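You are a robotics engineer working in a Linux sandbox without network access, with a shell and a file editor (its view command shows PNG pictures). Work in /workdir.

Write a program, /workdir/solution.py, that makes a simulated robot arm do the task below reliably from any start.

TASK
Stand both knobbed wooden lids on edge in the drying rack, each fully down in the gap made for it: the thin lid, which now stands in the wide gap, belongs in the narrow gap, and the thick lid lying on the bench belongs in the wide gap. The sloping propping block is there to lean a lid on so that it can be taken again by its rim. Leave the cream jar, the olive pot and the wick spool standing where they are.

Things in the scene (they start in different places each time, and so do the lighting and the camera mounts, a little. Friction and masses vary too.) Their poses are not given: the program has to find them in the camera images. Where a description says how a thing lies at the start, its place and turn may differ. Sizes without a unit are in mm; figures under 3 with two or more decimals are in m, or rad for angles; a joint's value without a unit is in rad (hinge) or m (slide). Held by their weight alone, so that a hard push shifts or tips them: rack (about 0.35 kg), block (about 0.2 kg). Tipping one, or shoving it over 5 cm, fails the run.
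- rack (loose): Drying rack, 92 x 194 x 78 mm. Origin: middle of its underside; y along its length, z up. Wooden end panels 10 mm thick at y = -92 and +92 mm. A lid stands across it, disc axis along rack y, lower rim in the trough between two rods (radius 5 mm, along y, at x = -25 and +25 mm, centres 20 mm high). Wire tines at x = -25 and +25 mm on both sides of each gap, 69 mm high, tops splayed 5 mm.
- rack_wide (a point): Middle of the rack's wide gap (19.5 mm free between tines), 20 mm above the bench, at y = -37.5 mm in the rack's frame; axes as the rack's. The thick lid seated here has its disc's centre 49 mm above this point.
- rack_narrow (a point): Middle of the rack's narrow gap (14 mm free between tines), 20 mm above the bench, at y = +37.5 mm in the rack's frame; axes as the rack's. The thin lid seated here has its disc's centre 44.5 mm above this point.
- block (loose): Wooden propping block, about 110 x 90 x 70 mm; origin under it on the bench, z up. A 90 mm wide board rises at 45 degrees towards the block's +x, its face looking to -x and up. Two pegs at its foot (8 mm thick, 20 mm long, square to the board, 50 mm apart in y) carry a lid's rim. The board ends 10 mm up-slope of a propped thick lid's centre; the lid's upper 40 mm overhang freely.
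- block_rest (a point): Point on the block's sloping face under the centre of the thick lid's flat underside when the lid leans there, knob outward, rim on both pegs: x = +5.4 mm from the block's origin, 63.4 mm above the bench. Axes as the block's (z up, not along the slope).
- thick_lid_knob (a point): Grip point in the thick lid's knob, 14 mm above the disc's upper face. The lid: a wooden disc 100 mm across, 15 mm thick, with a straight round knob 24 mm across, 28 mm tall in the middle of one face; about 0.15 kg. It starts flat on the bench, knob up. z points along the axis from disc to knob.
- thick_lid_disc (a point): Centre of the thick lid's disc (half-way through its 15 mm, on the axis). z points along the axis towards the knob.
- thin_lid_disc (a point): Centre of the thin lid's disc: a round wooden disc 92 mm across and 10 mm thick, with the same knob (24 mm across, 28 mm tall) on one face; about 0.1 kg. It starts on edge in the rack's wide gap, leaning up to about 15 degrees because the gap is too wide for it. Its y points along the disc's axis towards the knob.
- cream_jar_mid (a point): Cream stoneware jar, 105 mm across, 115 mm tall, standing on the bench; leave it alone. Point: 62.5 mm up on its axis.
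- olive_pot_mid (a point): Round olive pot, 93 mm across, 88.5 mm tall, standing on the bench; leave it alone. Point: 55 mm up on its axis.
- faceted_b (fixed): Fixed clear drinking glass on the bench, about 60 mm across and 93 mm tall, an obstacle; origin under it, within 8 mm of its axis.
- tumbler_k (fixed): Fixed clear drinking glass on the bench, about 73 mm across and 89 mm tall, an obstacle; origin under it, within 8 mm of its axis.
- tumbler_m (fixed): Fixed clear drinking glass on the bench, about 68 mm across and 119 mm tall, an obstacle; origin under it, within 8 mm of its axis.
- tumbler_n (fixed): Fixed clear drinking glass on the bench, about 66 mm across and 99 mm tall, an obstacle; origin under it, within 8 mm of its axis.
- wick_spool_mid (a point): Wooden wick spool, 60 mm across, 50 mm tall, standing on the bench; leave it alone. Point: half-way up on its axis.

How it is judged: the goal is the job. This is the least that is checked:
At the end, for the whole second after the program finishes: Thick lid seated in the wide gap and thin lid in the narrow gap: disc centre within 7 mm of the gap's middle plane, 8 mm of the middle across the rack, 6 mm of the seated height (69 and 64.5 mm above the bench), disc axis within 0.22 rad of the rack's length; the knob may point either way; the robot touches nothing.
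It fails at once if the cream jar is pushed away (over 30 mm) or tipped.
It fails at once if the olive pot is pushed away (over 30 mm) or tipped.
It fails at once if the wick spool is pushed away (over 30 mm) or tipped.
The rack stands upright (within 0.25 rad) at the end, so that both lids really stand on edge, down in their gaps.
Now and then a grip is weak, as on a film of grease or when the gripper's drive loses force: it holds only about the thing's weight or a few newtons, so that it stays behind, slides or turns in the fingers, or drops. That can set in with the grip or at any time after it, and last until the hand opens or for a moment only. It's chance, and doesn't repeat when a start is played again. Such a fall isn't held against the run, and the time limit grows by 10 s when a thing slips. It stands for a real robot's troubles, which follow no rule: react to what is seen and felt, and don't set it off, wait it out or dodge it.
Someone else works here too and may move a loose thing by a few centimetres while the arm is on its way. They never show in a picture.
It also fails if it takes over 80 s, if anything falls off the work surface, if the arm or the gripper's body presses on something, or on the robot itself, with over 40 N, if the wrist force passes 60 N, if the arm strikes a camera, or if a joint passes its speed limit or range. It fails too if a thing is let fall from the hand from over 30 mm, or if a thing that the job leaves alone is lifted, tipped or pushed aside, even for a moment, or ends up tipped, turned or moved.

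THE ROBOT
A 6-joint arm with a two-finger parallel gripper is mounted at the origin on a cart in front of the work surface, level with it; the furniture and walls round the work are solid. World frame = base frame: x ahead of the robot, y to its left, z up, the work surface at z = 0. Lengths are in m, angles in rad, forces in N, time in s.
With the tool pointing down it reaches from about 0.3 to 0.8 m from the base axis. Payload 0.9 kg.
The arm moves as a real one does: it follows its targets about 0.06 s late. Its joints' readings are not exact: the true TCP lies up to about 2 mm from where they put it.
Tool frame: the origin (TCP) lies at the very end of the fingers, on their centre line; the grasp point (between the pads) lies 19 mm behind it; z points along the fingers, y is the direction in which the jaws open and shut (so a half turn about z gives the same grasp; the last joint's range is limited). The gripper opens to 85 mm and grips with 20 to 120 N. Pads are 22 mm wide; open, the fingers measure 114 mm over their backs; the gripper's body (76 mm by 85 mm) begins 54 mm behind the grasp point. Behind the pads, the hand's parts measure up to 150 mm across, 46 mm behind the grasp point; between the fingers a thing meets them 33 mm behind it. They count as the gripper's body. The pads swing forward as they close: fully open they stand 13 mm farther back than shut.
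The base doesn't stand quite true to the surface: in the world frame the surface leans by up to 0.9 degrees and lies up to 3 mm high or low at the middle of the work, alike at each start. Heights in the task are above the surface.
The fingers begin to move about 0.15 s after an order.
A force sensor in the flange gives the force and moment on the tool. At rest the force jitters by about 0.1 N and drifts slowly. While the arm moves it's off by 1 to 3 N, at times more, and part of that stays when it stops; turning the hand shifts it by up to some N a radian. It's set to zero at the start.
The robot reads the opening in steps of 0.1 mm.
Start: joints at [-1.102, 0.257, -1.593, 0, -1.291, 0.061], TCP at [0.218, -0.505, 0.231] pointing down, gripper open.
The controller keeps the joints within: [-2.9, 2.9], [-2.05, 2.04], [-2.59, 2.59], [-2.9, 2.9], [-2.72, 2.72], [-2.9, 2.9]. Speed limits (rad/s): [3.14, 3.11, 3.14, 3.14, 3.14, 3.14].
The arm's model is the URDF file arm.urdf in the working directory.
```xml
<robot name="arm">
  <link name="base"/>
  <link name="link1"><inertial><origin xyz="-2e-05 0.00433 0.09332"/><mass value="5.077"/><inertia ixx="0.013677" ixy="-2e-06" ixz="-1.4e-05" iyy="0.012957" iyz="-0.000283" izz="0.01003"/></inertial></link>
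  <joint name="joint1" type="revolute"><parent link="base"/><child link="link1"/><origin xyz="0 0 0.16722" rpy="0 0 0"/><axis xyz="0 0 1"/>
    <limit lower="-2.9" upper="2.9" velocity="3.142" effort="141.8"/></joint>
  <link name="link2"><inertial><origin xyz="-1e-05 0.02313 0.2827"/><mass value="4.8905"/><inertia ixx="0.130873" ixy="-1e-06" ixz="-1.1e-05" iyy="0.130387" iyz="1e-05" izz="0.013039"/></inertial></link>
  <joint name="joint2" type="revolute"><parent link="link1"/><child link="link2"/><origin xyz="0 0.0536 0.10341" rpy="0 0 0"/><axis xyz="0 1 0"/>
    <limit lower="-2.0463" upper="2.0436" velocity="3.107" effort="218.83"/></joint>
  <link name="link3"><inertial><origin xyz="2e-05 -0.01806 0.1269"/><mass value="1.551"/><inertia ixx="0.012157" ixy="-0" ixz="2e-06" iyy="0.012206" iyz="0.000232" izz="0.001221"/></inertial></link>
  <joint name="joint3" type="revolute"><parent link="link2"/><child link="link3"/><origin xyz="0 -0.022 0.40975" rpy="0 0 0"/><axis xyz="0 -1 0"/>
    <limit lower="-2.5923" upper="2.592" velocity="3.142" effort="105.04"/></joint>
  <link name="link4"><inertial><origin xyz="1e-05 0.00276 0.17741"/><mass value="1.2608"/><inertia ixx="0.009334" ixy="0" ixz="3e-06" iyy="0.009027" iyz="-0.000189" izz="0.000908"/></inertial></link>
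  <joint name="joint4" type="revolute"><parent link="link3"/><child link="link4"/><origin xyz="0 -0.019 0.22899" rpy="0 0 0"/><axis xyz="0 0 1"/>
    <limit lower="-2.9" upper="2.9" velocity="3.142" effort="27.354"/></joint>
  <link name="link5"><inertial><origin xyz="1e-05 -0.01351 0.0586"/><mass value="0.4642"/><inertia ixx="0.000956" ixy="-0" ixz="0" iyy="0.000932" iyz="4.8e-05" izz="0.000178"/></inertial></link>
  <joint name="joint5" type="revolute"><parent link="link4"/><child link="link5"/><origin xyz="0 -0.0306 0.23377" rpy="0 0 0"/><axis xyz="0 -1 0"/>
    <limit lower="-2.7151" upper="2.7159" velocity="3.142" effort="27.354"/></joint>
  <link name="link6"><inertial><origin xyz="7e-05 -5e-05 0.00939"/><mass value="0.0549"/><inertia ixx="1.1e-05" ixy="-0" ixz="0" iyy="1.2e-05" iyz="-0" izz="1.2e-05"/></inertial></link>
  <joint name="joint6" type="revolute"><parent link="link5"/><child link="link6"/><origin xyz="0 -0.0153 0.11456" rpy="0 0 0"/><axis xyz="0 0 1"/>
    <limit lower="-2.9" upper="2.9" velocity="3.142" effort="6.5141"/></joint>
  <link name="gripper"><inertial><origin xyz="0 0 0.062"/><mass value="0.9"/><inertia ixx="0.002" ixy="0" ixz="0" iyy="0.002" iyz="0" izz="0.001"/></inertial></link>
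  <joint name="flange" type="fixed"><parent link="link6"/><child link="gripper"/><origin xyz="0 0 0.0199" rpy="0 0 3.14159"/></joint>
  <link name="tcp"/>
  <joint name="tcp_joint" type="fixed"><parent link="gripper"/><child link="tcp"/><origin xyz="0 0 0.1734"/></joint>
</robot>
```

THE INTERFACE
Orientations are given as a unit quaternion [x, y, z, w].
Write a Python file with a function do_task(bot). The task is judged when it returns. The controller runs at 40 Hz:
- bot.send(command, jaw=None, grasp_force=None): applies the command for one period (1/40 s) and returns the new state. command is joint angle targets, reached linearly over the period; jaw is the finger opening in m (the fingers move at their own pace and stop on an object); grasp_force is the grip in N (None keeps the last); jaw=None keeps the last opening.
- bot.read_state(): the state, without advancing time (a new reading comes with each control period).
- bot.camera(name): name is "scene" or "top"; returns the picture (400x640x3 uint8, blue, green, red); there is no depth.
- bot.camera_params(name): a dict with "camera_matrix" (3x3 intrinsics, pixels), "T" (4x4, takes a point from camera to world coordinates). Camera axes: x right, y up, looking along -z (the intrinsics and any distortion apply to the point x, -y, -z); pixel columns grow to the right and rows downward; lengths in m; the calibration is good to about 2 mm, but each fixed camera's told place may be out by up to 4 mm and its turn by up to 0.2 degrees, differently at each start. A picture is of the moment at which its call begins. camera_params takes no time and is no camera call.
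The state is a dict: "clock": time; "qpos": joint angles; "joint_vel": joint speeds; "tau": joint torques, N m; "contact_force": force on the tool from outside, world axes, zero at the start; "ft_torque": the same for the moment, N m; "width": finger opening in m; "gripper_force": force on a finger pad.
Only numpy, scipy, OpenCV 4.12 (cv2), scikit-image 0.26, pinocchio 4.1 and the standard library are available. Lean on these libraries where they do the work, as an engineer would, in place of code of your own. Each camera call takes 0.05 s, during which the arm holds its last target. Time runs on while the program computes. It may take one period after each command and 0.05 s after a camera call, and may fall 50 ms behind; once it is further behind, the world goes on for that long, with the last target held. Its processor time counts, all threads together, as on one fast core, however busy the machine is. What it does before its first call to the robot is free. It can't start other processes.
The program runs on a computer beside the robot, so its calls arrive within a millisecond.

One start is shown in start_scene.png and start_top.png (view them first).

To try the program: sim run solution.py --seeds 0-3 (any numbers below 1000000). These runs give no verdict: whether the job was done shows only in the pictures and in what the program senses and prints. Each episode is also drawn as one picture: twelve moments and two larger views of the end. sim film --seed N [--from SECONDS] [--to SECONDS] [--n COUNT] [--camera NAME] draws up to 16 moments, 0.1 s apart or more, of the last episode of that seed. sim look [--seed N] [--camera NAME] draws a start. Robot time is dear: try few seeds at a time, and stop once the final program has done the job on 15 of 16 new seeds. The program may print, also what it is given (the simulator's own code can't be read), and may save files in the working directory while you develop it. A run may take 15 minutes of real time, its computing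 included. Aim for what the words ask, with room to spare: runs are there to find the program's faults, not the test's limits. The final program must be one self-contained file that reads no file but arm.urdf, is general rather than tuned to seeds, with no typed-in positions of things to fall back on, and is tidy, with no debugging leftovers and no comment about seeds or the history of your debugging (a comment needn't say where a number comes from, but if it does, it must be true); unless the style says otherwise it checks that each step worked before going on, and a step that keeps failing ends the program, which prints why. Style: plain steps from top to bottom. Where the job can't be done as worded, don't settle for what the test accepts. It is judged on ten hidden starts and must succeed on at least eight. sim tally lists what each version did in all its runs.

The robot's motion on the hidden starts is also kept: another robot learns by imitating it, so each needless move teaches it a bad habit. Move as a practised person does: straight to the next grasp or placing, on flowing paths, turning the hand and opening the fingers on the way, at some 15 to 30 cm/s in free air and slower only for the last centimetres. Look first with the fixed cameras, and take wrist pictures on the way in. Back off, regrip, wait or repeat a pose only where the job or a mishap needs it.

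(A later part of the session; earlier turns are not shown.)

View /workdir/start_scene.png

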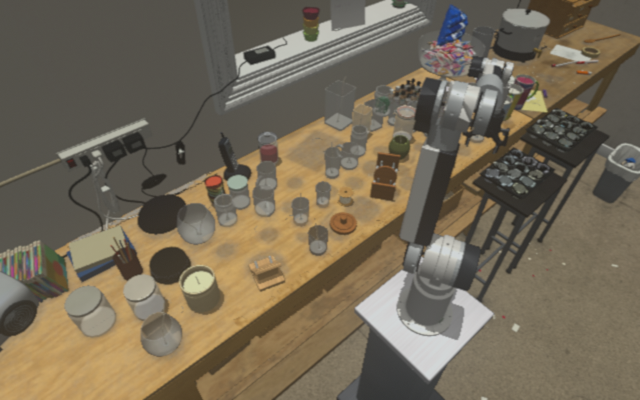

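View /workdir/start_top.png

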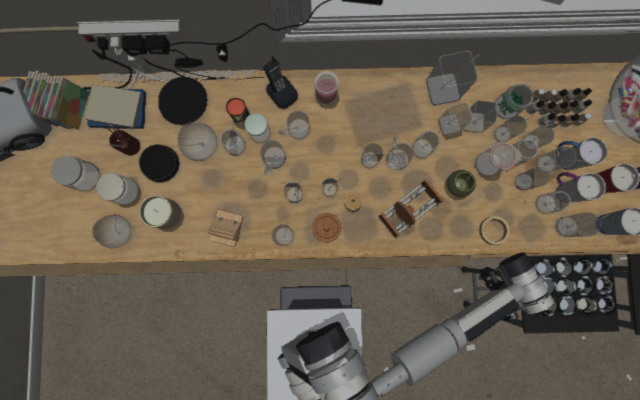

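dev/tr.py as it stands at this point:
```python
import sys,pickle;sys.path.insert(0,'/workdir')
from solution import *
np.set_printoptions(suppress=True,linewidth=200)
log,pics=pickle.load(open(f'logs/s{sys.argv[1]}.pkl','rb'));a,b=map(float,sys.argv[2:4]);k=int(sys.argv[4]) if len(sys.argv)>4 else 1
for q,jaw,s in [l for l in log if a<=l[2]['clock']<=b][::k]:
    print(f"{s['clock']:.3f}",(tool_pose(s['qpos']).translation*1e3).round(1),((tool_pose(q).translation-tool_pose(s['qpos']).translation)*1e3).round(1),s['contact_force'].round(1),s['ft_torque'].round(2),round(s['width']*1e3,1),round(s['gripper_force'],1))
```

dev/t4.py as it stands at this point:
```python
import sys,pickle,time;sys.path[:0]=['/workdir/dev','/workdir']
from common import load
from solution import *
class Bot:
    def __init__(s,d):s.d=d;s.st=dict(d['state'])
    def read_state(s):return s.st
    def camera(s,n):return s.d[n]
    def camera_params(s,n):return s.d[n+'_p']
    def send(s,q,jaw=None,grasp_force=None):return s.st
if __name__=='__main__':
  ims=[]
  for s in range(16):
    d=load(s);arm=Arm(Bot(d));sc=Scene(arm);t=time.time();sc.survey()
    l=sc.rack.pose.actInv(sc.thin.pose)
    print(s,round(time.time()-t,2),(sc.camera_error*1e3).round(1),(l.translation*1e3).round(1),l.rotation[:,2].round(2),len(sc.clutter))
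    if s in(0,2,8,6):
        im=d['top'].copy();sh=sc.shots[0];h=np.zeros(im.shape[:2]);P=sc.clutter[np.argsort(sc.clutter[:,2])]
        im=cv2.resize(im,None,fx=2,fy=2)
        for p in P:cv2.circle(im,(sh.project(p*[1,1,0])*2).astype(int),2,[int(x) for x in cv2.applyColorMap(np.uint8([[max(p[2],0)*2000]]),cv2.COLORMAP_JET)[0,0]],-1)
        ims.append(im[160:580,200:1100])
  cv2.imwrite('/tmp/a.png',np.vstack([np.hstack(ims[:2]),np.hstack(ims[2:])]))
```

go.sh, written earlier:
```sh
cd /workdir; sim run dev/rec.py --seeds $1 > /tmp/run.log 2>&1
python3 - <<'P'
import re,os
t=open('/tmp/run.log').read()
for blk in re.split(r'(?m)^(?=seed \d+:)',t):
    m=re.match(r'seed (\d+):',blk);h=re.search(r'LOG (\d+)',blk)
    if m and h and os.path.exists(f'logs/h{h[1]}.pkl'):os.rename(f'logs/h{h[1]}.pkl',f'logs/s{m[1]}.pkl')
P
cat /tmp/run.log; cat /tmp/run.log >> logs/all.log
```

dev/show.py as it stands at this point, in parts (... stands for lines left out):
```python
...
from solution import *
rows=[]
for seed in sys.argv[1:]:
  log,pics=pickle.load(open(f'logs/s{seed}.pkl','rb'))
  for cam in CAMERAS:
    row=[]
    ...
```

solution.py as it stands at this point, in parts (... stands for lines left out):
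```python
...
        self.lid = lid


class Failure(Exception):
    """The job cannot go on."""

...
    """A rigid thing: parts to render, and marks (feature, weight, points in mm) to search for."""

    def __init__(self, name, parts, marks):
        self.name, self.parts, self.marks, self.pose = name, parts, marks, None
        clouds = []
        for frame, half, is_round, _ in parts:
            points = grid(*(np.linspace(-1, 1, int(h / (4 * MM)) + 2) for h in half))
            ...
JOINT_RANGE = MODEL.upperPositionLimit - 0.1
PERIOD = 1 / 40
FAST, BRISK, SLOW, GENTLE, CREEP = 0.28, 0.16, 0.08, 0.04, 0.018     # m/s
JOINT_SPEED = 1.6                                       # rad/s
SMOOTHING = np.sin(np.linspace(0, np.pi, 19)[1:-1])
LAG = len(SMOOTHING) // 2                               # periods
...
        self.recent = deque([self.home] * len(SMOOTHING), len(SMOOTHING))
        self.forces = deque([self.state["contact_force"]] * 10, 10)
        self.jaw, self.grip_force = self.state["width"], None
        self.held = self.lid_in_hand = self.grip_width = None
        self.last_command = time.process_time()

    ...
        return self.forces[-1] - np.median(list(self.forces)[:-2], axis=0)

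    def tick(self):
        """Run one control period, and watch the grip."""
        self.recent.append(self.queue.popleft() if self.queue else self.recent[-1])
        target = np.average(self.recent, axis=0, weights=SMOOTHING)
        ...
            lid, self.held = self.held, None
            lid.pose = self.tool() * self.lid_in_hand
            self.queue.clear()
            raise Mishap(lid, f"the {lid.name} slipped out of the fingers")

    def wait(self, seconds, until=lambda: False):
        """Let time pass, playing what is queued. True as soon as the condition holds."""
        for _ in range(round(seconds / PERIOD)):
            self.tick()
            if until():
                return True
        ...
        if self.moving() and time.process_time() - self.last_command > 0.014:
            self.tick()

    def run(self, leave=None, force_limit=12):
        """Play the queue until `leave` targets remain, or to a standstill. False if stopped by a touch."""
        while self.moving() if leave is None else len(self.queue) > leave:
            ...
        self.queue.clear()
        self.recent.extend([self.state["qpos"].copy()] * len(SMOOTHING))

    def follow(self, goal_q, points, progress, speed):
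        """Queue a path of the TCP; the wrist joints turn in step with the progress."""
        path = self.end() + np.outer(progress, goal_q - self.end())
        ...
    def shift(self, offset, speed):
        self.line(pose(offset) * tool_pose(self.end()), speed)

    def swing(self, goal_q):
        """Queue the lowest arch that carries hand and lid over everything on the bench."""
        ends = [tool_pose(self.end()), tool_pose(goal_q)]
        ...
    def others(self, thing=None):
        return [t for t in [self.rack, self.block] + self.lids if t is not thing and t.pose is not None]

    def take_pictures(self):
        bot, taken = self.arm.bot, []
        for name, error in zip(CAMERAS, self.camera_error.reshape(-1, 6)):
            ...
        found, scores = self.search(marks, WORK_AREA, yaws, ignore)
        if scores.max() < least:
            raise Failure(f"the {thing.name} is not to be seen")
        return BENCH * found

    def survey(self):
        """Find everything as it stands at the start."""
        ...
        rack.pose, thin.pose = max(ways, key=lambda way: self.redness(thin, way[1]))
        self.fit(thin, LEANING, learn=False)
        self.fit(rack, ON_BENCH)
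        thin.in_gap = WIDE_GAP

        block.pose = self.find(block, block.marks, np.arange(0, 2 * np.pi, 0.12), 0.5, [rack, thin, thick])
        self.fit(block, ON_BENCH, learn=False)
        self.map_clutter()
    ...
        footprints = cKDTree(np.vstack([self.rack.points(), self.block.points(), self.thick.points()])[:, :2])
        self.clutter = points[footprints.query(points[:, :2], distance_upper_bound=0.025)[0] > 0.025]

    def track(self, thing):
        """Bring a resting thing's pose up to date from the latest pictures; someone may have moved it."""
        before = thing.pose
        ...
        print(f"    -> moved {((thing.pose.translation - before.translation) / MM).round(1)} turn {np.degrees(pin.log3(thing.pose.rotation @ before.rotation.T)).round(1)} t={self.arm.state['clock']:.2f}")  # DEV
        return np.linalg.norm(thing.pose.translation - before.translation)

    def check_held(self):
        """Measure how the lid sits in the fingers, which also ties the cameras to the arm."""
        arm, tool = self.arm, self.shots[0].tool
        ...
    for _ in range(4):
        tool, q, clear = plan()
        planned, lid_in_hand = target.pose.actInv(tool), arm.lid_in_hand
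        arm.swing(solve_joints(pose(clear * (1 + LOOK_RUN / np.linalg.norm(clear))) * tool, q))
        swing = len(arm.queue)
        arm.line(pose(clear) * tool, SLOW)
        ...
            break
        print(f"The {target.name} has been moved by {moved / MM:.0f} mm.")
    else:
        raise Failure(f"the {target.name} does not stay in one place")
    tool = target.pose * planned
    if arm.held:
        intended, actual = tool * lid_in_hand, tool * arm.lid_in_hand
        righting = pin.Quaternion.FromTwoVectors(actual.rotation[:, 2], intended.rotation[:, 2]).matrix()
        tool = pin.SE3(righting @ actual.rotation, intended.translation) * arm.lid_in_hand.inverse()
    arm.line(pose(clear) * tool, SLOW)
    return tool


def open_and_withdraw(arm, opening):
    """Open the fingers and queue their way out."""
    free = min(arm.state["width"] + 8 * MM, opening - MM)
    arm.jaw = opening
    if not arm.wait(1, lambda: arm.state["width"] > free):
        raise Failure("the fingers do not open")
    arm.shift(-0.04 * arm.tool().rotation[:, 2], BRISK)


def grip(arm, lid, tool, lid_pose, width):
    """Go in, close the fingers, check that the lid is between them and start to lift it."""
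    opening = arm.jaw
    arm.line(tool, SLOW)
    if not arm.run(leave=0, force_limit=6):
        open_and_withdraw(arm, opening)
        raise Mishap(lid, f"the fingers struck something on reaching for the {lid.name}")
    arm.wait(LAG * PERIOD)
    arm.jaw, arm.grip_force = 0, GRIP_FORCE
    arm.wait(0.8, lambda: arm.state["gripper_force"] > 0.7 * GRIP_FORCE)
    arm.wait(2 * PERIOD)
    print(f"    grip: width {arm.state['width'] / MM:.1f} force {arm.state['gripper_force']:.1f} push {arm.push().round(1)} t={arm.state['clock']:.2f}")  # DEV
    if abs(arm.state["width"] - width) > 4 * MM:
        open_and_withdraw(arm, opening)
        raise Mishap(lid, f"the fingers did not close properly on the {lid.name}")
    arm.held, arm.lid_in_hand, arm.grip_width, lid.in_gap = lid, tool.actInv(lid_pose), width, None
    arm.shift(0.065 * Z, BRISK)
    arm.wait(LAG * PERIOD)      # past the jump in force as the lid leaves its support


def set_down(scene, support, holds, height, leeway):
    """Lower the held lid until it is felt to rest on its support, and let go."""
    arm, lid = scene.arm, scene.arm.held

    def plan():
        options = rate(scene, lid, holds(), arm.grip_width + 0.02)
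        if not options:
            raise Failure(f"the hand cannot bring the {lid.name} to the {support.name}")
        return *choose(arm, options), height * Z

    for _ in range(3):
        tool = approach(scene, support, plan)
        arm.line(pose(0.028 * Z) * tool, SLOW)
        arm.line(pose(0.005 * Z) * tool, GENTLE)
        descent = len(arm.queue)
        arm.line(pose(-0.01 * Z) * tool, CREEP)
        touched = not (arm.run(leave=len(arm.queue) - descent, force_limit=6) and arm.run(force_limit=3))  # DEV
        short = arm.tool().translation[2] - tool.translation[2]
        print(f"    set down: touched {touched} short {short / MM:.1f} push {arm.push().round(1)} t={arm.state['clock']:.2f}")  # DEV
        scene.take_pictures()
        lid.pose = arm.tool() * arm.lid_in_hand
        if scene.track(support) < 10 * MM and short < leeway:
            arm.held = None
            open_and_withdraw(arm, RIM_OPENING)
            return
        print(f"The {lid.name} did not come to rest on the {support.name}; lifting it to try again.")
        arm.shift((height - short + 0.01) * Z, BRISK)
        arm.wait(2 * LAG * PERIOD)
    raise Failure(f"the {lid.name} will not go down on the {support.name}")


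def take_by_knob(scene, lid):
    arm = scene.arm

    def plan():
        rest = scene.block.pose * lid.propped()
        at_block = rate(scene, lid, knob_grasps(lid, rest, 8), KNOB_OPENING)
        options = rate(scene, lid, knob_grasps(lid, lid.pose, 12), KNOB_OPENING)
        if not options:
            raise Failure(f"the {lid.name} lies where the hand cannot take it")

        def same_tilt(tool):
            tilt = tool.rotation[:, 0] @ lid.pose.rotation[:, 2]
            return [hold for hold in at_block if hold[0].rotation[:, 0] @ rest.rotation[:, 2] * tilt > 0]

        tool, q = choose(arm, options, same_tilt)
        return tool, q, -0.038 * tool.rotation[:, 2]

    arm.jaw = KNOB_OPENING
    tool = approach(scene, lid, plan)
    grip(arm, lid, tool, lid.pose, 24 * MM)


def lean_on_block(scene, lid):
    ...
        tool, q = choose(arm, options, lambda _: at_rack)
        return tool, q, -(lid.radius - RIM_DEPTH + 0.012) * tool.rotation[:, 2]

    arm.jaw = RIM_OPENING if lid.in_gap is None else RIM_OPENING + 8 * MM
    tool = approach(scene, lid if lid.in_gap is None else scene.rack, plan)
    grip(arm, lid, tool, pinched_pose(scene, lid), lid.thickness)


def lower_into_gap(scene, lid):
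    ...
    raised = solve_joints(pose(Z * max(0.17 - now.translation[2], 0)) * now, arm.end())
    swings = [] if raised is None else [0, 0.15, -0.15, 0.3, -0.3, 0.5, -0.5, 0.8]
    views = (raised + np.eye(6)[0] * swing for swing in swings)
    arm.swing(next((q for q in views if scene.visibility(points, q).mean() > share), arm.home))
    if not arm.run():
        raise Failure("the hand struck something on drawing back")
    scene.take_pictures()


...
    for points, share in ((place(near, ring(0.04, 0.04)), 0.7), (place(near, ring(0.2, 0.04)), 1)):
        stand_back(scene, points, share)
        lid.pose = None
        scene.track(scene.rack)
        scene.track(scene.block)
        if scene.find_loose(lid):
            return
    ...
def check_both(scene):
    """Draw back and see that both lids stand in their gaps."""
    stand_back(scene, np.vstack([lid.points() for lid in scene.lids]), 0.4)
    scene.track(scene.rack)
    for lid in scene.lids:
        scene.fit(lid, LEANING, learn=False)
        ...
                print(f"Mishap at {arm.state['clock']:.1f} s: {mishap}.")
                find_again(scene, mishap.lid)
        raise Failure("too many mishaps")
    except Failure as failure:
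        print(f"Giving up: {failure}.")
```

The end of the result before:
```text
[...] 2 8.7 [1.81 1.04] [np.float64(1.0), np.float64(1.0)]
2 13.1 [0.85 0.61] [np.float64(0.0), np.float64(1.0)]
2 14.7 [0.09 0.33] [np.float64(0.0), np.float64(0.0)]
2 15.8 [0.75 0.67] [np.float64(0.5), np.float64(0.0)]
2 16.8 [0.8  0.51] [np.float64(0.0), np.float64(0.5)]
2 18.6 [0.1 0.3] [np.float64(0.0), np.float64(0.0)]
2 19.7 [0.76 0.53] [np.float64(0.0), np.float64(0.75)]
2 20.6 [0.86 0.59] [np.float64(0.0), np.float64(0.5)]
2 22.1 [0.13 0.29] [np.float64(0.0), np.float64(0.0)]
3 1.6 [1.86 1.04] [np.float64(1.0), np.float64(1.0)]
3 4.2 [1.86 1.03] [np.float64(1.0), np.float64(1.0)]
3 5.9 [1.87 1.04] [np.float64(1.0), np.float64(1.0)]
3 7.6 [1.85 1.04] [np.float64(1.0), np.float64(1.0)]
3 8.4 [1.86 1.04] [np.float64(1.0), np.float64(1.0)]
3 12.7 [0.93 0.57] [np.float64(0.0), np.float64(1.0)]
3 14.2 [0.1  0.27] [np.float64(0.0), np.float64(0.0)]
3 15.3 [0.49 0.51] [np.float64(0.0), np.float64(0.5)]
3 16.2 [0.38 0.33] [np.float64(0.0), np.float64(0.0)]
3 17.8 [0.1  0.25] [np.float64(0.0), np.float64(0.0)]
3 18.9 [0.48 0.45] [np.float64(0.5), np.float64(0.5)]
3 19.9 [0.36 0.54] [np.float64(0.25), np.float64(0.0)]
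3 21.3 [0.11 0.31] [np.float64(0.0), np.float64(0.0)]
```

```bash
cd /workdir; python3 dev/tr.py 1 17.7 19 2; sim film --seed 1 --from 17.6 --to 18.8 --n 4 --camera top
```

```text
17.708 [ 594.8 -300.2  170.4] [  0.1   0.8 -14.1] [-4.9  4.3 -0.2] [ 0.21 -0.4  -0.06] 23.1 24.6
17.758 [ 597.8 -296.6  161.1] [ -1.1  -1.  -12. ] [-5.6  3.  -0.1] [ 0.21 -0.46 -0.06] 23.1 24.6
17.908 [ 597.8 -294.9  149.3] [-0.4 -2.  -6.5] [-6.4  2.2  1.6] [ 0.11 -0.29 -0.05] 23.1 24.6
17.958 [ 598.  -295.3  147.1] [-0.4 -1.3 -9.5] [-6.7  2.5  1.1] [ 0.11 -0.28 -0.05] 23.1 24.6
18.008 [ 599.2 -295.7  142.3] [-1.5 -0.9 -9.1] [-6.5  2.4 -0.1] [ 0.13 -0.36 -0.05] 23.1 24.6
18.058 [ 600. -296.  137.] [-2.3 -0.6 -7.9] [-5.3  2.7  0.1] [ 0.12 -0.41 -0.03] 23.1 24.6
18.108 [ 598.9 -296.8  134.3] [-1.2  0.3 -9. ] [-8.7  4.7 26.2] [-0.03  1.89 -0.28] 23.1 27.0
18.158 [ 598.4 -297.2  133. ] [ -0.7   0.7 -11.1] [-10.2   5.2  29.3] [-0.06  2.34 -0.34] 23.1 27.7
18.208 [ 598.4 -297.6  131.5] [ -0.7   1.  -12.3] [-15.9   5.1  33.3] [-0.12  2.99 -0.43] 23.1 28.1
18.258 [ 598.4 -297.8  129.7] [ -0.7   1.2 -12.5] [-11.2   5.3  32.9] [-0.21  2.94 -0.36] 23.1 29.0
18.308 [ 598.3 -297.9  128. ] [ -0.7   1.3 -11.2] [-12.4   4.1  31. ] [-0.35  2.76 -0.33] 23.1 28.7
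18.358 [ 598.3 -297.9  126.7] [-0.8  1.2 -8.2] [-16.1   3.8  31.7] [-0.31  2.95 -0.36] 23.1 27.9
18.408 [ 598.  -298.   125.7] [-0.9  0.8 -2.9] [-11.9   4.3  23.4] [ 0.06  2.05 -0.33] 23.1 26.5
picture: /workdir/pics/part_0_1.png
```

```bash
cd /workdir; python3 - <<'E'
s=open('solution.py').read()
def rep(a,b):
    global s
    assert a in s,a
    s=s.replace(a,b)
def between(a,b,new):
    global s
    i=s.index(a);j=s.index(b,i);s=s[:i]+new+s[j:]
rep('''class Failure(Exception):''','''class Touch(Exception):
    """The hand or the lid in it has met something, and the arm has stopped."""


class Failure(Exception):''')
rep('''        self.held = self.lid_in_hand''','''        self.force_limit, self.guard_from = FREE_FORCE, 0
        self.held = self.lid_in_hand''')
rep("JOINT_SPEED = 1.6 ","FREE_FORCE, NEAR_FORCE, SEAT_FORCE = 10, 6, 3           # N: a push that counts as a touch\nJOINT_SPEED = 1.6 ")
rep('"""Run one control period, and watch the grip."""','"""Run one control period, watching the grip and the wrist force."""')
rep('''out of the fingers")
''','''out of the fingers")
        if self.moving() and self.state["clock"] > self.guard_from and np.linalg.norm(self.push()) > self.force_limit:
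            self.queue.clear()
            self.recent.extend([self.state["qpos"].copy()] * len(SMOOTHING))
            raise Touch
''')
between("    def run(self, leave","    def follow(",'''    def run(self, leave=None, force_limit=FREE_FORCE):
        """Play the queue until `leave` targets remain, or to a standstill."""
        self.force_limit = force_limit
        try:
            while self.moving() if leave is None else len(self.queue) > leave:
                self.tick()
        finally:
            self.force_limit = FREE_FORCE

    def expect_force_step(self, seconds):
        """Gripping, lifting off and backing away change the force without anything being struck."""
        self.guard_from = self.state["clock"] + seconds

''')
between("    def swing(self","\n\n# -----",'''    def swing(self, goal_q, obstacles):
        """Queue a round-shouldered arch that carries hand and lid over the things on the bench."""
        ends = [tool_pose(self.end()), tool_pose(goal_q)]
        centres, radii = hand_spheres(self.state["width"])
        hang = max((radii - centres @ end.rotation[2]).max() for end in ends)
        if self.held:
            lid = place(self.lid_in_hand, self.held.cloud)
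            hang = max(hang, *((-lid @ end.rotation[2]).max() for end in ends))
        start, goal = (end.translation for end in ends)
        span = max(np.linalg.norm((goal - start)[:2]), MM)
        nearby = np.linalg.norm((obstacles - (start + goal) / 2)[:, :2], axis=1) < span / 2 + 0.065
        tallest = CLUTTER_HEIGHT if span > 0.15 else obstacles[nearby, 2].max(initial=0)
        cruise = max(tallest + 0.025 + hang, goal[2] + min(span / 8, 0.02))
        progress = (1 - np.cos(np.linspace(0, np.pi, 41))) / 2
        shoulder = min(0.07 / span, 0.5)
        rise, fall = (np.sqrt(1 - np.maximum(1 - p / shoulder, 0) ** 2) for p in (progress, 1 - progress))
        points = start + np.outer(progress, goal - start)
        top = max(start[2], cruise)
        points[:, 2] = (top + progress * (cruise - top)
                        - (top - start[2]) * (1 - rise) - (cruise - goal[2]) * (1 - fall))
        self.follow(goal_q, points, progress, FAST)
''')
rep('''self.name, self.parts, self.marks, self.pose = name, parts, marks, None
''','''self.name, self.parts, self.marks = name, parts, marks
        self.pose = self.clear_score = None
''')
rep('''    def take_pictures(self):''','''    def obstacles(self):
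        return np.vstack([self.clutter] + [thing.points() for thing in self.others(self.arm.held)])

    def take_pictures(self):''')
rep('''        return BENCH * found
''','''        thing.clear_score = scores.max()
        return BENCH * found
''')
rep('''        thin.in_gap = WIDE_GAP
''','''        thin.in_gap, thin.clear_score = WIDE_GAP, thick.clear_score
''')
rep("np.arange(0, 2 * np.pi, 0.12), 0.5,","np.arange(0, 2 * np.pi, 0.12), 0.65,")
between("    def track(self, thing):","    def check_held",'''    def was_moved(self, thing):
        """Search round a resting thing's place in the latest pictures; if it has gone, follow it."""
        before = thing.pose
        local = BENCH.actInv(before)
        foot = local.translation * (1, 1, 0)
        marks = [(feature, weight, (place(local, points * MM) - foot) / MM) for feature, weight, points in thing.marks]
        reach, yaws = 20, np.linspace(-0.4, 0.4, 9)
        ignore = [t for t in self.others(thing) if t is self.arm.held or t is self.rack]
        found, scores = self.search(marks, foot[:2] + np.outer((-1, 1), (reach, reach)) * CELL, yaws, ignore)
        here = scores[3:6, reach - 2:reach + 3, reach - 2:reach + 3].max()
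        telling = place(before, np.vstack([points for _, weight, points in thing.marks if weight >= 1]) * MM)
        in_sight = np.mean([shot.in_sight_past(ignore)[shot.pixels(telling)] for shot in self.shots])
        print(f"    search {thing.name}: here {here:.2f} best {scores.max():.2f} clear {thing.clear_score:.2f} sight {in_sight:.2f}")  # DEV
        missing = in_sight > 0.2 and here < 0.4 * in_sight * thing.clear_score
        if scores.max() < max(1.25 * here, (0.2 if missing else 0.4) * thing.clear_score):
            return False
        thing.pose = BENCH * found * pose(-foot) * local
        self.refine(thing, before)
        distance = np.linalg.norm(thing.pose.translation - before.translation)
        print(f"The {thing.name} has been moved by {distance / MM:.0f} mm.")
        return True

    def refine(self, thing, before=None):
        """Fit a resting thing to the latest pictures. Lids in the rack go along with it."""
        before = before or thing.pose
        riders = [(lid, before.actInv(lid.pose)) for lid in self.lids if thing is self.rack and lid.in_gap]
        for lid, seat in riders:
            lid.pose = thing.pose * seat
        flat = BENCH.actInv(thing.pose).rotation[2, 2] > 0.999
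        self.fit(thing, ON_BENCH if flat else LEANING, learn=thing is not self.block)
        for lid, seat in riders:
            lid.pose = thing.pose * seat
        print(f"    refine {thing.name}: {((thing.pose.translation - before.translation) / MM).round(1)} turn {np.degrees(pin.log3(thing.pose.rotation @ before.rotation.T)).round(1)} vis {self.visibility(thing.points()).round(2)} t={self.arm.state['clock']:.2f}")  # DEV

    def glance(self, in_hand):
        """While the arm stands still anyway, see which of the other things have been moved."""
        self.take_pictures()
        in_hand.pose = self.arm.tool() * self.arm.lid_in_hand
        resting = [self.rack, self.block] + [lid for lid in self.lids if lid is not in_hand and not lid.in_gap]
        return [thing for thing in resting if self.was_moved(thing)]

''')
between("        arm.swing(solve_joints(pose(clear","    else:\n        raise Failure(f\"the {target.name} does not stay",'''        outside = pose(clear * (1 + LOOK_RUN / np.linalg.norm(clear))) * tool
        arm.swing(solve_joints(outside, q), scene.obstacles())
        swing = len(arm.queue)
        arm.line(pose(clear) * tool, SLOW)
        arm.run(leave=len(arm.queue) - swing - LAG - 2)
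        scene.take_pictures()
        if arm.held:
            scene.check_held()
        if not scene.was_moved(target):
            break
        arm.queue.clear()
''')
rep('''does not stay in one place")
''','''does not stay in one place")
    if target is not scene.block:       # the lid hides the block's pegs by now
        scene.refine(target)
    arm.queue.clear()
''')
between("def open_and_withdraw","def take_by_knob",'''def open_and_withdraw(arm, opening):
    """Open the fingers and queue their way out."""
    free = min(arm.state["width"] + 8 * MM, opening - MM)
    arm.held, arm.jaw = None, opening
    arm.expect_force_step(0.7)
    if not arm.wait(1, lambda: arm.state["width"] > free):
        raise Failure("the fingers do not open")
    arm.shift(-0.04 * arm.tool().rotation[:, 2], BRISK)


def pick_up(scene, lid, target, plan, opening, width):
    """Reach for a lid, close the fingers, check that it is between them and start to lift it."""
    arm = scene.arm
    arm.jaw = opening
    try:
        tool = approach(scene, target, plan)
        arm.line(tool, SLOW)
        arm.run(leave=0, force_limit=NEAR_FORCE)
        arm.wait(LAG * PERIOD)
    except Touch:
        open_and_withdraw(arm, opening)
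        raise Mishap(lid, f"the hand struck something on reaching for the {lid.name}")
    arm.jaw, arm.grip_force, arm.lid_in_hand = 0, GRIP_FORCE, tool.actInv(pinched_pose(scene, lid))
    arm.expect_force_step(1)
    arm.wait(4 * PERIOD)
    scene.glance(lid)
    arm.wait(0.8, lambda: arm.state["gripper_force"] > 0.7 * GRIP_FORCE)
    arm.tick()
    print(f"    grip: width {arm.state['width'] / MM:.1f} force {arm.state['gripper_force']:.1f} push {arm.push().round(1)} t={arm.state['clock']:.2f}")  # DEV
    if abs(arm.state["width"] - width) > 4 * MM:
        open_and_withdraw(arm, opening)
        raise Mishap(lid, f"the fingers did not close properly on the {lid.name}")
    arm.held, arm.grip_width, lid.in_gap = lid, width, None
    arm.shift(0.06 * Z, BRISK)
    arm.expect_force_step(0.4)


def set_down(scene, support, holds, height, leeway):
    """Lower the held lid until it is felt to rest on its support, and let go."""
    arm, lid = scene.arm, scene.arm.held

    def plan():
        options = rate(scene, lid, holds(), arm.grip_width + 0.02)
        if not options:
            raise Failure(f"the hand cannot bring the {lid.name} to the {support.name}")
        return *choose(arm, options), height * Z

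    for _ in range(3):
        tool = None
        try:
            tool = approach(scene, support, plan)
            arm.line(pose(0.028 * Z) * tool, SLOW)
            arm.line(pose(0.005 * Z) * tool, GENTLE)
            descent = len(arm.queue)
            arm.line(pose(-0.01 * Z) * tool, CREEP)
            arm.run(leave=len(arm.queue) - descent, force_limit=NEAR_FORCE)
            arm.run(force_limit=SEAT_FORCE)
            print("    NO TOUCH")  # DEV
        except Touch:
            arm.tick()
        short = np.inf if tool is None else arm.tool().translation[2] - tool.translation[2]
        print(f"    set down: short {short / MM:.1f} push {arm.push().round(1)} t={arm.state['clock']:.2f}")  # DEV
        if support not in scene.glance(lid) and short < leeway:
            open_and_withdraw(arm, RIM_OPENING)
            return
        print(f"The {lid.name} did not come to rest on the {support.name}; lifting it to try again.")
        arm.shift(max(height - short, 0.03) * Z, BRISK)
        arm.expect_force_step(0.4)
    raise Failure(f"the {lid.name} will not go down on the {support.name}")


''')
rep('''    arm.jaw = KNOB_OPENING
    tool = approach(scene, lid, plan)
    grip(arm, lid, tool, lid.pose, 24 * MM)
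''','''    pick_up(scene, lid, lid, plan, KNOB_OPENING, 24 * MM)
''')
rep('''    arm.jaw = RIM_OPENING if lid.in_gap is None else RIM_OPENING + 8 * MM
    tool = approach(scene, lid if lid.in_gap is None else scene.rack, plan)
    grip(arm, lid, tool, pinched_pose(scene, lid), lid.thickness)
''','''    if lid.in_gap:
        pick_up(scene, lid, scene.rack, plan, RIM_OPENING + 8 * MM, lid.thickness)
    else:
        pick_up(scene, lid, lid, plan, RIM_OPENING, lid.thickness)
''')
rep('''    arm.swing(next((q for q in views if scene.visibility(points, q).mean() > share), arm.home))
    if not arm.run():
        raise Failure("the hand struck something on drawing back")
''','''    arm.swing(next((q for q in views if scene.visibility(points, q).mean() > share), arm.home), scene.obstacles())
    arm.run()
''')
rep('''        scene.track(scene.rack)
        scene.track(scene.block)
''','''        scene.was_moved(scene.rack)
        scene.was_moved(scene.block)
''')
rep("    scene.track(scene.rack)\n","    scene.was_moved(scene.rack)\n")
rep('''    except Failure as failure:''','''    except Touch:
        print("Giving up: the hand struck something on drawing back.")
    except Failure as failure:''')
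open('solution.py','w').write(s)
E
cat > dev/t7.py <<'E'
from t4 import *
import io,contextlib
rng=np.random.default_rng(0)
for seed in map(int,sys.argv[1:]):
    log,pics=pickle.load(open(f'logs/s{seed}.pkl','rb'))
    d=dict(state=pics[0][3],top=pics[0][1],top_p=pics[0][2],scene=pics[1][1],scene_p=pics[1][2])
    arm=Arm(Bot(d));sc=Scene(arm);sc.survey();k=2
    sc.shots=[Shot(im,p,e,st) for (n,im,p,st),e in zip(pics[k:k+2],sc.camera_error.reshape(2,6))]
    sc.was_moved(sc.rack)
    R,L,E,C=sc.rack.pose,sc.thin.pose,sc.camera_error,sc.camera_certainty;o=[]
    for i in range(16):
        a=i*np.pi/8;r=rng.uniform(.015,.04);D=R*pose((r*np.cos(a),r*np.sin(a),0),Z*rng.uniform(-.2,.2))*R.inverse()
        sc.rack.pose,sc.thin.pose,sc.camera_error,sc.camera_certainty=D*R,D*L,E,C
        with contextlib.redirect_stdout(io.StringIO()):
            m=sc.was_moved(sc.rack);m2=m and sc.was_moved(sc.rack);sc.refine(sc.rack)
        e=R.actInv(sc.rack.pose);o.append(f"{'M' if m else '-'}{'2' if m2 else ''}{np.linalg.norm(e.translation)*1e3:.0f}/{abs(np.degrees(pin.log3(e.rotation)[2])):.0f}")
    print(seed,*o)
E
OMP_NUM_THREADS=1 python3 dev/t7.py 0 1 2 3; sh dev/go.sh 1
```

```text
    search rack: here 0.95 best 0.95 clear 3.00 sight 0.43
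0 M1/0 -8/2 M1/0 M2/0 M2/0 M3/0 M1/0 M2/0 M1/0 -14/5 -10/9 M2/0 M2/0 M2/0 M2/0 M2/0
    search rack: here 3.86 best 3.86 clear 4.21 sight 0.84
1 M1/0 M1/0 M1/0 M1/0 M1/0 M1/0 M1/0 M1/0 M1/0 M1/0 M1/0 M1/0 M1/0 M1/0 M1/0 M1/0
    search rack: here 0.62 best 0.79 clear 2.26 sight 0.54
2 -22/12 -22/13 M12/9 -31/10 -26/6 M6/3 M3/0 M3/1 M3/1 -23/6 -21/5 M8/4 -3/1 M4/1 -3/7 -31/15
    search rack: here 1.57 best 1.57 clear 3.49 sight 0.46
3 M1/0 M1/0 M1/0 M1/0 -6/0 M1/0 M2/0 M2/0 M1/0 M1/0 M1/0 M1/0 M1/0 M1/0 M1/0 M1/0
seed 1: ran (27.6 s, 0.3 s of it while the program computed)
  peaks (forces smoothed over 0.04 s; joint_speed as a share of its limit): {'wrist_N': 8.1, 'joint_speed': 0.5}
  printed:
        chose q [ 0.65  0.64 -1.37  0.01 -1.12  0.97] spare 65 room 16 tilt 1
        search rack: here 3.87 best 3.87 clear 4.21 sight 0.86
        refine rack: [ 0.2 -0.2  0. ] turn [ 0. -0.  0.] vis [0.67 1.  ] t=4.15
        search rack: here 3.68 best 3.68 clear 4.21 sight 0.80
        search block: here 0.92 best 0.92 clear 1.48 sight 0.50
        search thick lid: here 1.03 best 1.03 clear 1.99 sight 0.50
        grip: width 9.4 force 29.7 push [0.  0.4 2.2] t=5.38
        chose q [ 0.58  0.52 -1.57  0.01 -1.04  0.9 ] spare inf room 24 tilt 1
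        held vis [0.42 0.64] red 0.8136865496635437
        held: shift [-1.9 -0.1 -1.2] turn 0.1
        held tight: shift [-0.5 -0.1 -0.3] cam [ 0.1 -0.5 -0.1 -0.3 -0.2 -0.   0.2 -0.2  0.2 -0.2 -0.1 -0.1]
        search rack: here 3.42 best 3.42 clear 4.21 sight 0.73
        refine rack: [ 0.  -0.8 -0. ] turn [ 0. -0. -0.] vis [0.54 1.  ] t=6.75
        set down: short 0.7 push [-2.4  1.1  8.4] t=8.20
        search rack: here 2.94 best 2.94 clear 4.21 sight 0.59
        search block: here 0.86 best 0.86 clear 1.48 sight 0.50
        search thick lid: here 1.72 best 1.72 clear 1.99 sight 0.86
    The thin lid is down in its gap at 8.5 s.
        chose q [-0.46  0.66 -1.55  0.38 -1.15  0.89] spare 22 room 20 tilt 22
        search thick lid: here 1.90 best 1.92 clear 1.99 sight 0.97
        refine thick lid: [ 1.1 -2.6 -0. ] turn [ 0.   0.  -2.3] vis [0.93 1.  ] t=11.20
        search rack: here 4.34 best 4.34 clear 4.21 sight 1.00
        search block: here 0.63 best 0.63 clear 1.48 sight 0.25
        grip: width 23.1 force 25.2 push [-0.6 -1.2  8.6] t=12.32
        chose q [-0.43  0.85 -1.15 -0.2  -1.49  2.63] spare 30 room 20 tilt 23
        held vis [0.62 0.21] red 0.8954199552536011
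        held: shift [1.1 0.4 2.5] turn 1.0
        held tight: shift [0.7 0.4 0.9] cam [ 0.8 -0.4  1.2 -0.6 -0.6  0.8  0.   0.   0.7 -0.3 -0.6 -0.2]
        search block: here 0.36 best 0.36 clear 1.48 sight 0.50
        set down: short 0.5 push [1.6 0.  7.6] t=15.75
        search rack: here 4.18 best 4.18 clear 4.21 sight 1.00
        search block: here 0.01 best 0.15 clear 1.48 sight 0.00
        chose q [-0.98  0.82 -1.36  0.9  -1.44 -0.15] spare 70 room 10 tilt 55
        search thick lid: here 1.73 best 1.81 clear 1.99 sight 1.00
        refine thick lid: [ 0.3 -3.4  2.3] turn [-9.8 -0.4 -9. ] vis [1. 1.] t=18.55
        search rack: here 4.19 best 4.19 clear 4.21 sight 1.00
        search block: here 0.79 best 0.79 clear 1.48 sight 1.00
        grip: width 14.5 force 31.0 push [ 0.  -0.1 -1.7] t=19.85
        chose q [ 0.65  0.64 -1.37  0.01 -1.12  0.97] spare 71 room 24 tilt 1
        held vis [0.48 0.73] red 0.9749159812927246
        held: shift [ 1.5  0.3 -1.3] turn 0.5
        held tight: shift [ 1.   0.3 -0.7] cam [-0.1  0.1  0.1  0.1  0.   0.2 -0.2  0.3  0.1 -0.1  0.1  0.2]
        search rack: here 3.44 best 3.44 clear 4.21 sight 0.84
        refine rack: [0.2 0.  0. ] turn [ 0. -0. -0.] vis [0.82 1.  ] t=23.57
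        set down: short 1.6 push [-2.4  0.1  8.5] t=24.98
        search rack: here 3.21 best 3.21 clear 4.21 sight 0.77
        search block: here 0.85 best 0.85 clear 1.48 sight 0.50
    The thick lid is down in its gap at 25.3 s.
        search rack: here 3.42 best 3.42 clear 4.21 sight 0.89
        check thin lid: [-0.3 39.4 64.3] axis [-0.    1.   -0.09] red 0.9901800155639648
        check thick lid: [  0.4 -37.6  71.3] axis [ 0.01 -1.   -0.02] red 1.0
    Both lids stand in their gaps.
    LOG 71631721
seed 1 drawn, picture: /workdir/pics/film_24_1.png
1 run
```

View /workdir/pics/film_24_1.png

```bash
cd /workdir; A=1 python3 dev/show.py 2 3 0; cat > dev/speed.py <<'E'
import sys,pickle;sys.path.insert(0,'/workdir')
from solution import *
ims=[]
for seed in sys.argv[1:]:
    log,pics=pickle.load(open(f'logs/s{seed}.pkl','rb'))
    t=np.array([s['clock'] for q,j,s in log]);P=np.array([tool_pose(s['qpos']).translation for q,j,s in log]);v=np.linalg.norm(np.diff(P,axis=0),axis=1)/np.diff(t)
    w=np.array([np.abs(s['joint_vel']).max() for q,j,s in log]);W=np.array([s['width'] for q,j,s in log])
    im=np.full((420,1900,3),255,np.uint8);k=1480/t[-1]
    for y in(0,.1,.2,.3):cv2.line(im,(0,int(400-y*1000)),(1500,int(400-y*1000)),(210,)*3)
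    for x in range(int(t[-1])+1):cv2.putText(im,str(x),(int(x*k),415),0,.4,(0,0,0))
    for y,c in((np.r_[0,v],(0,0,255)),(P[:,2],(255,0,0)),(w/10,(0,170,0)),(W,(0,0,0))):cv2.polylines(im,[np.int32(np.c_[t*k,400-y*1000])],False,c,1,cv2.LINE_AA)
    cv2.polylines(im,[np.int32(np.c_[1700-P[:,1]*380,400-P[:,2]*380])],False,(255,0,0),1,cv2.LINE_AA)
    cv2.polylines(im,[np.int32(np.c_[1700-P[:,1]*380,290-P[:,0]*380])],False,(0,0,0),1,cv2.LINE_AA)
    ims.append(im)
cv2.imwrite('/tmp/b.png',np.vstack(ims))
E
python3 dev/speed.py 1
```

View /tmp/a.png

View /tmp/b.png

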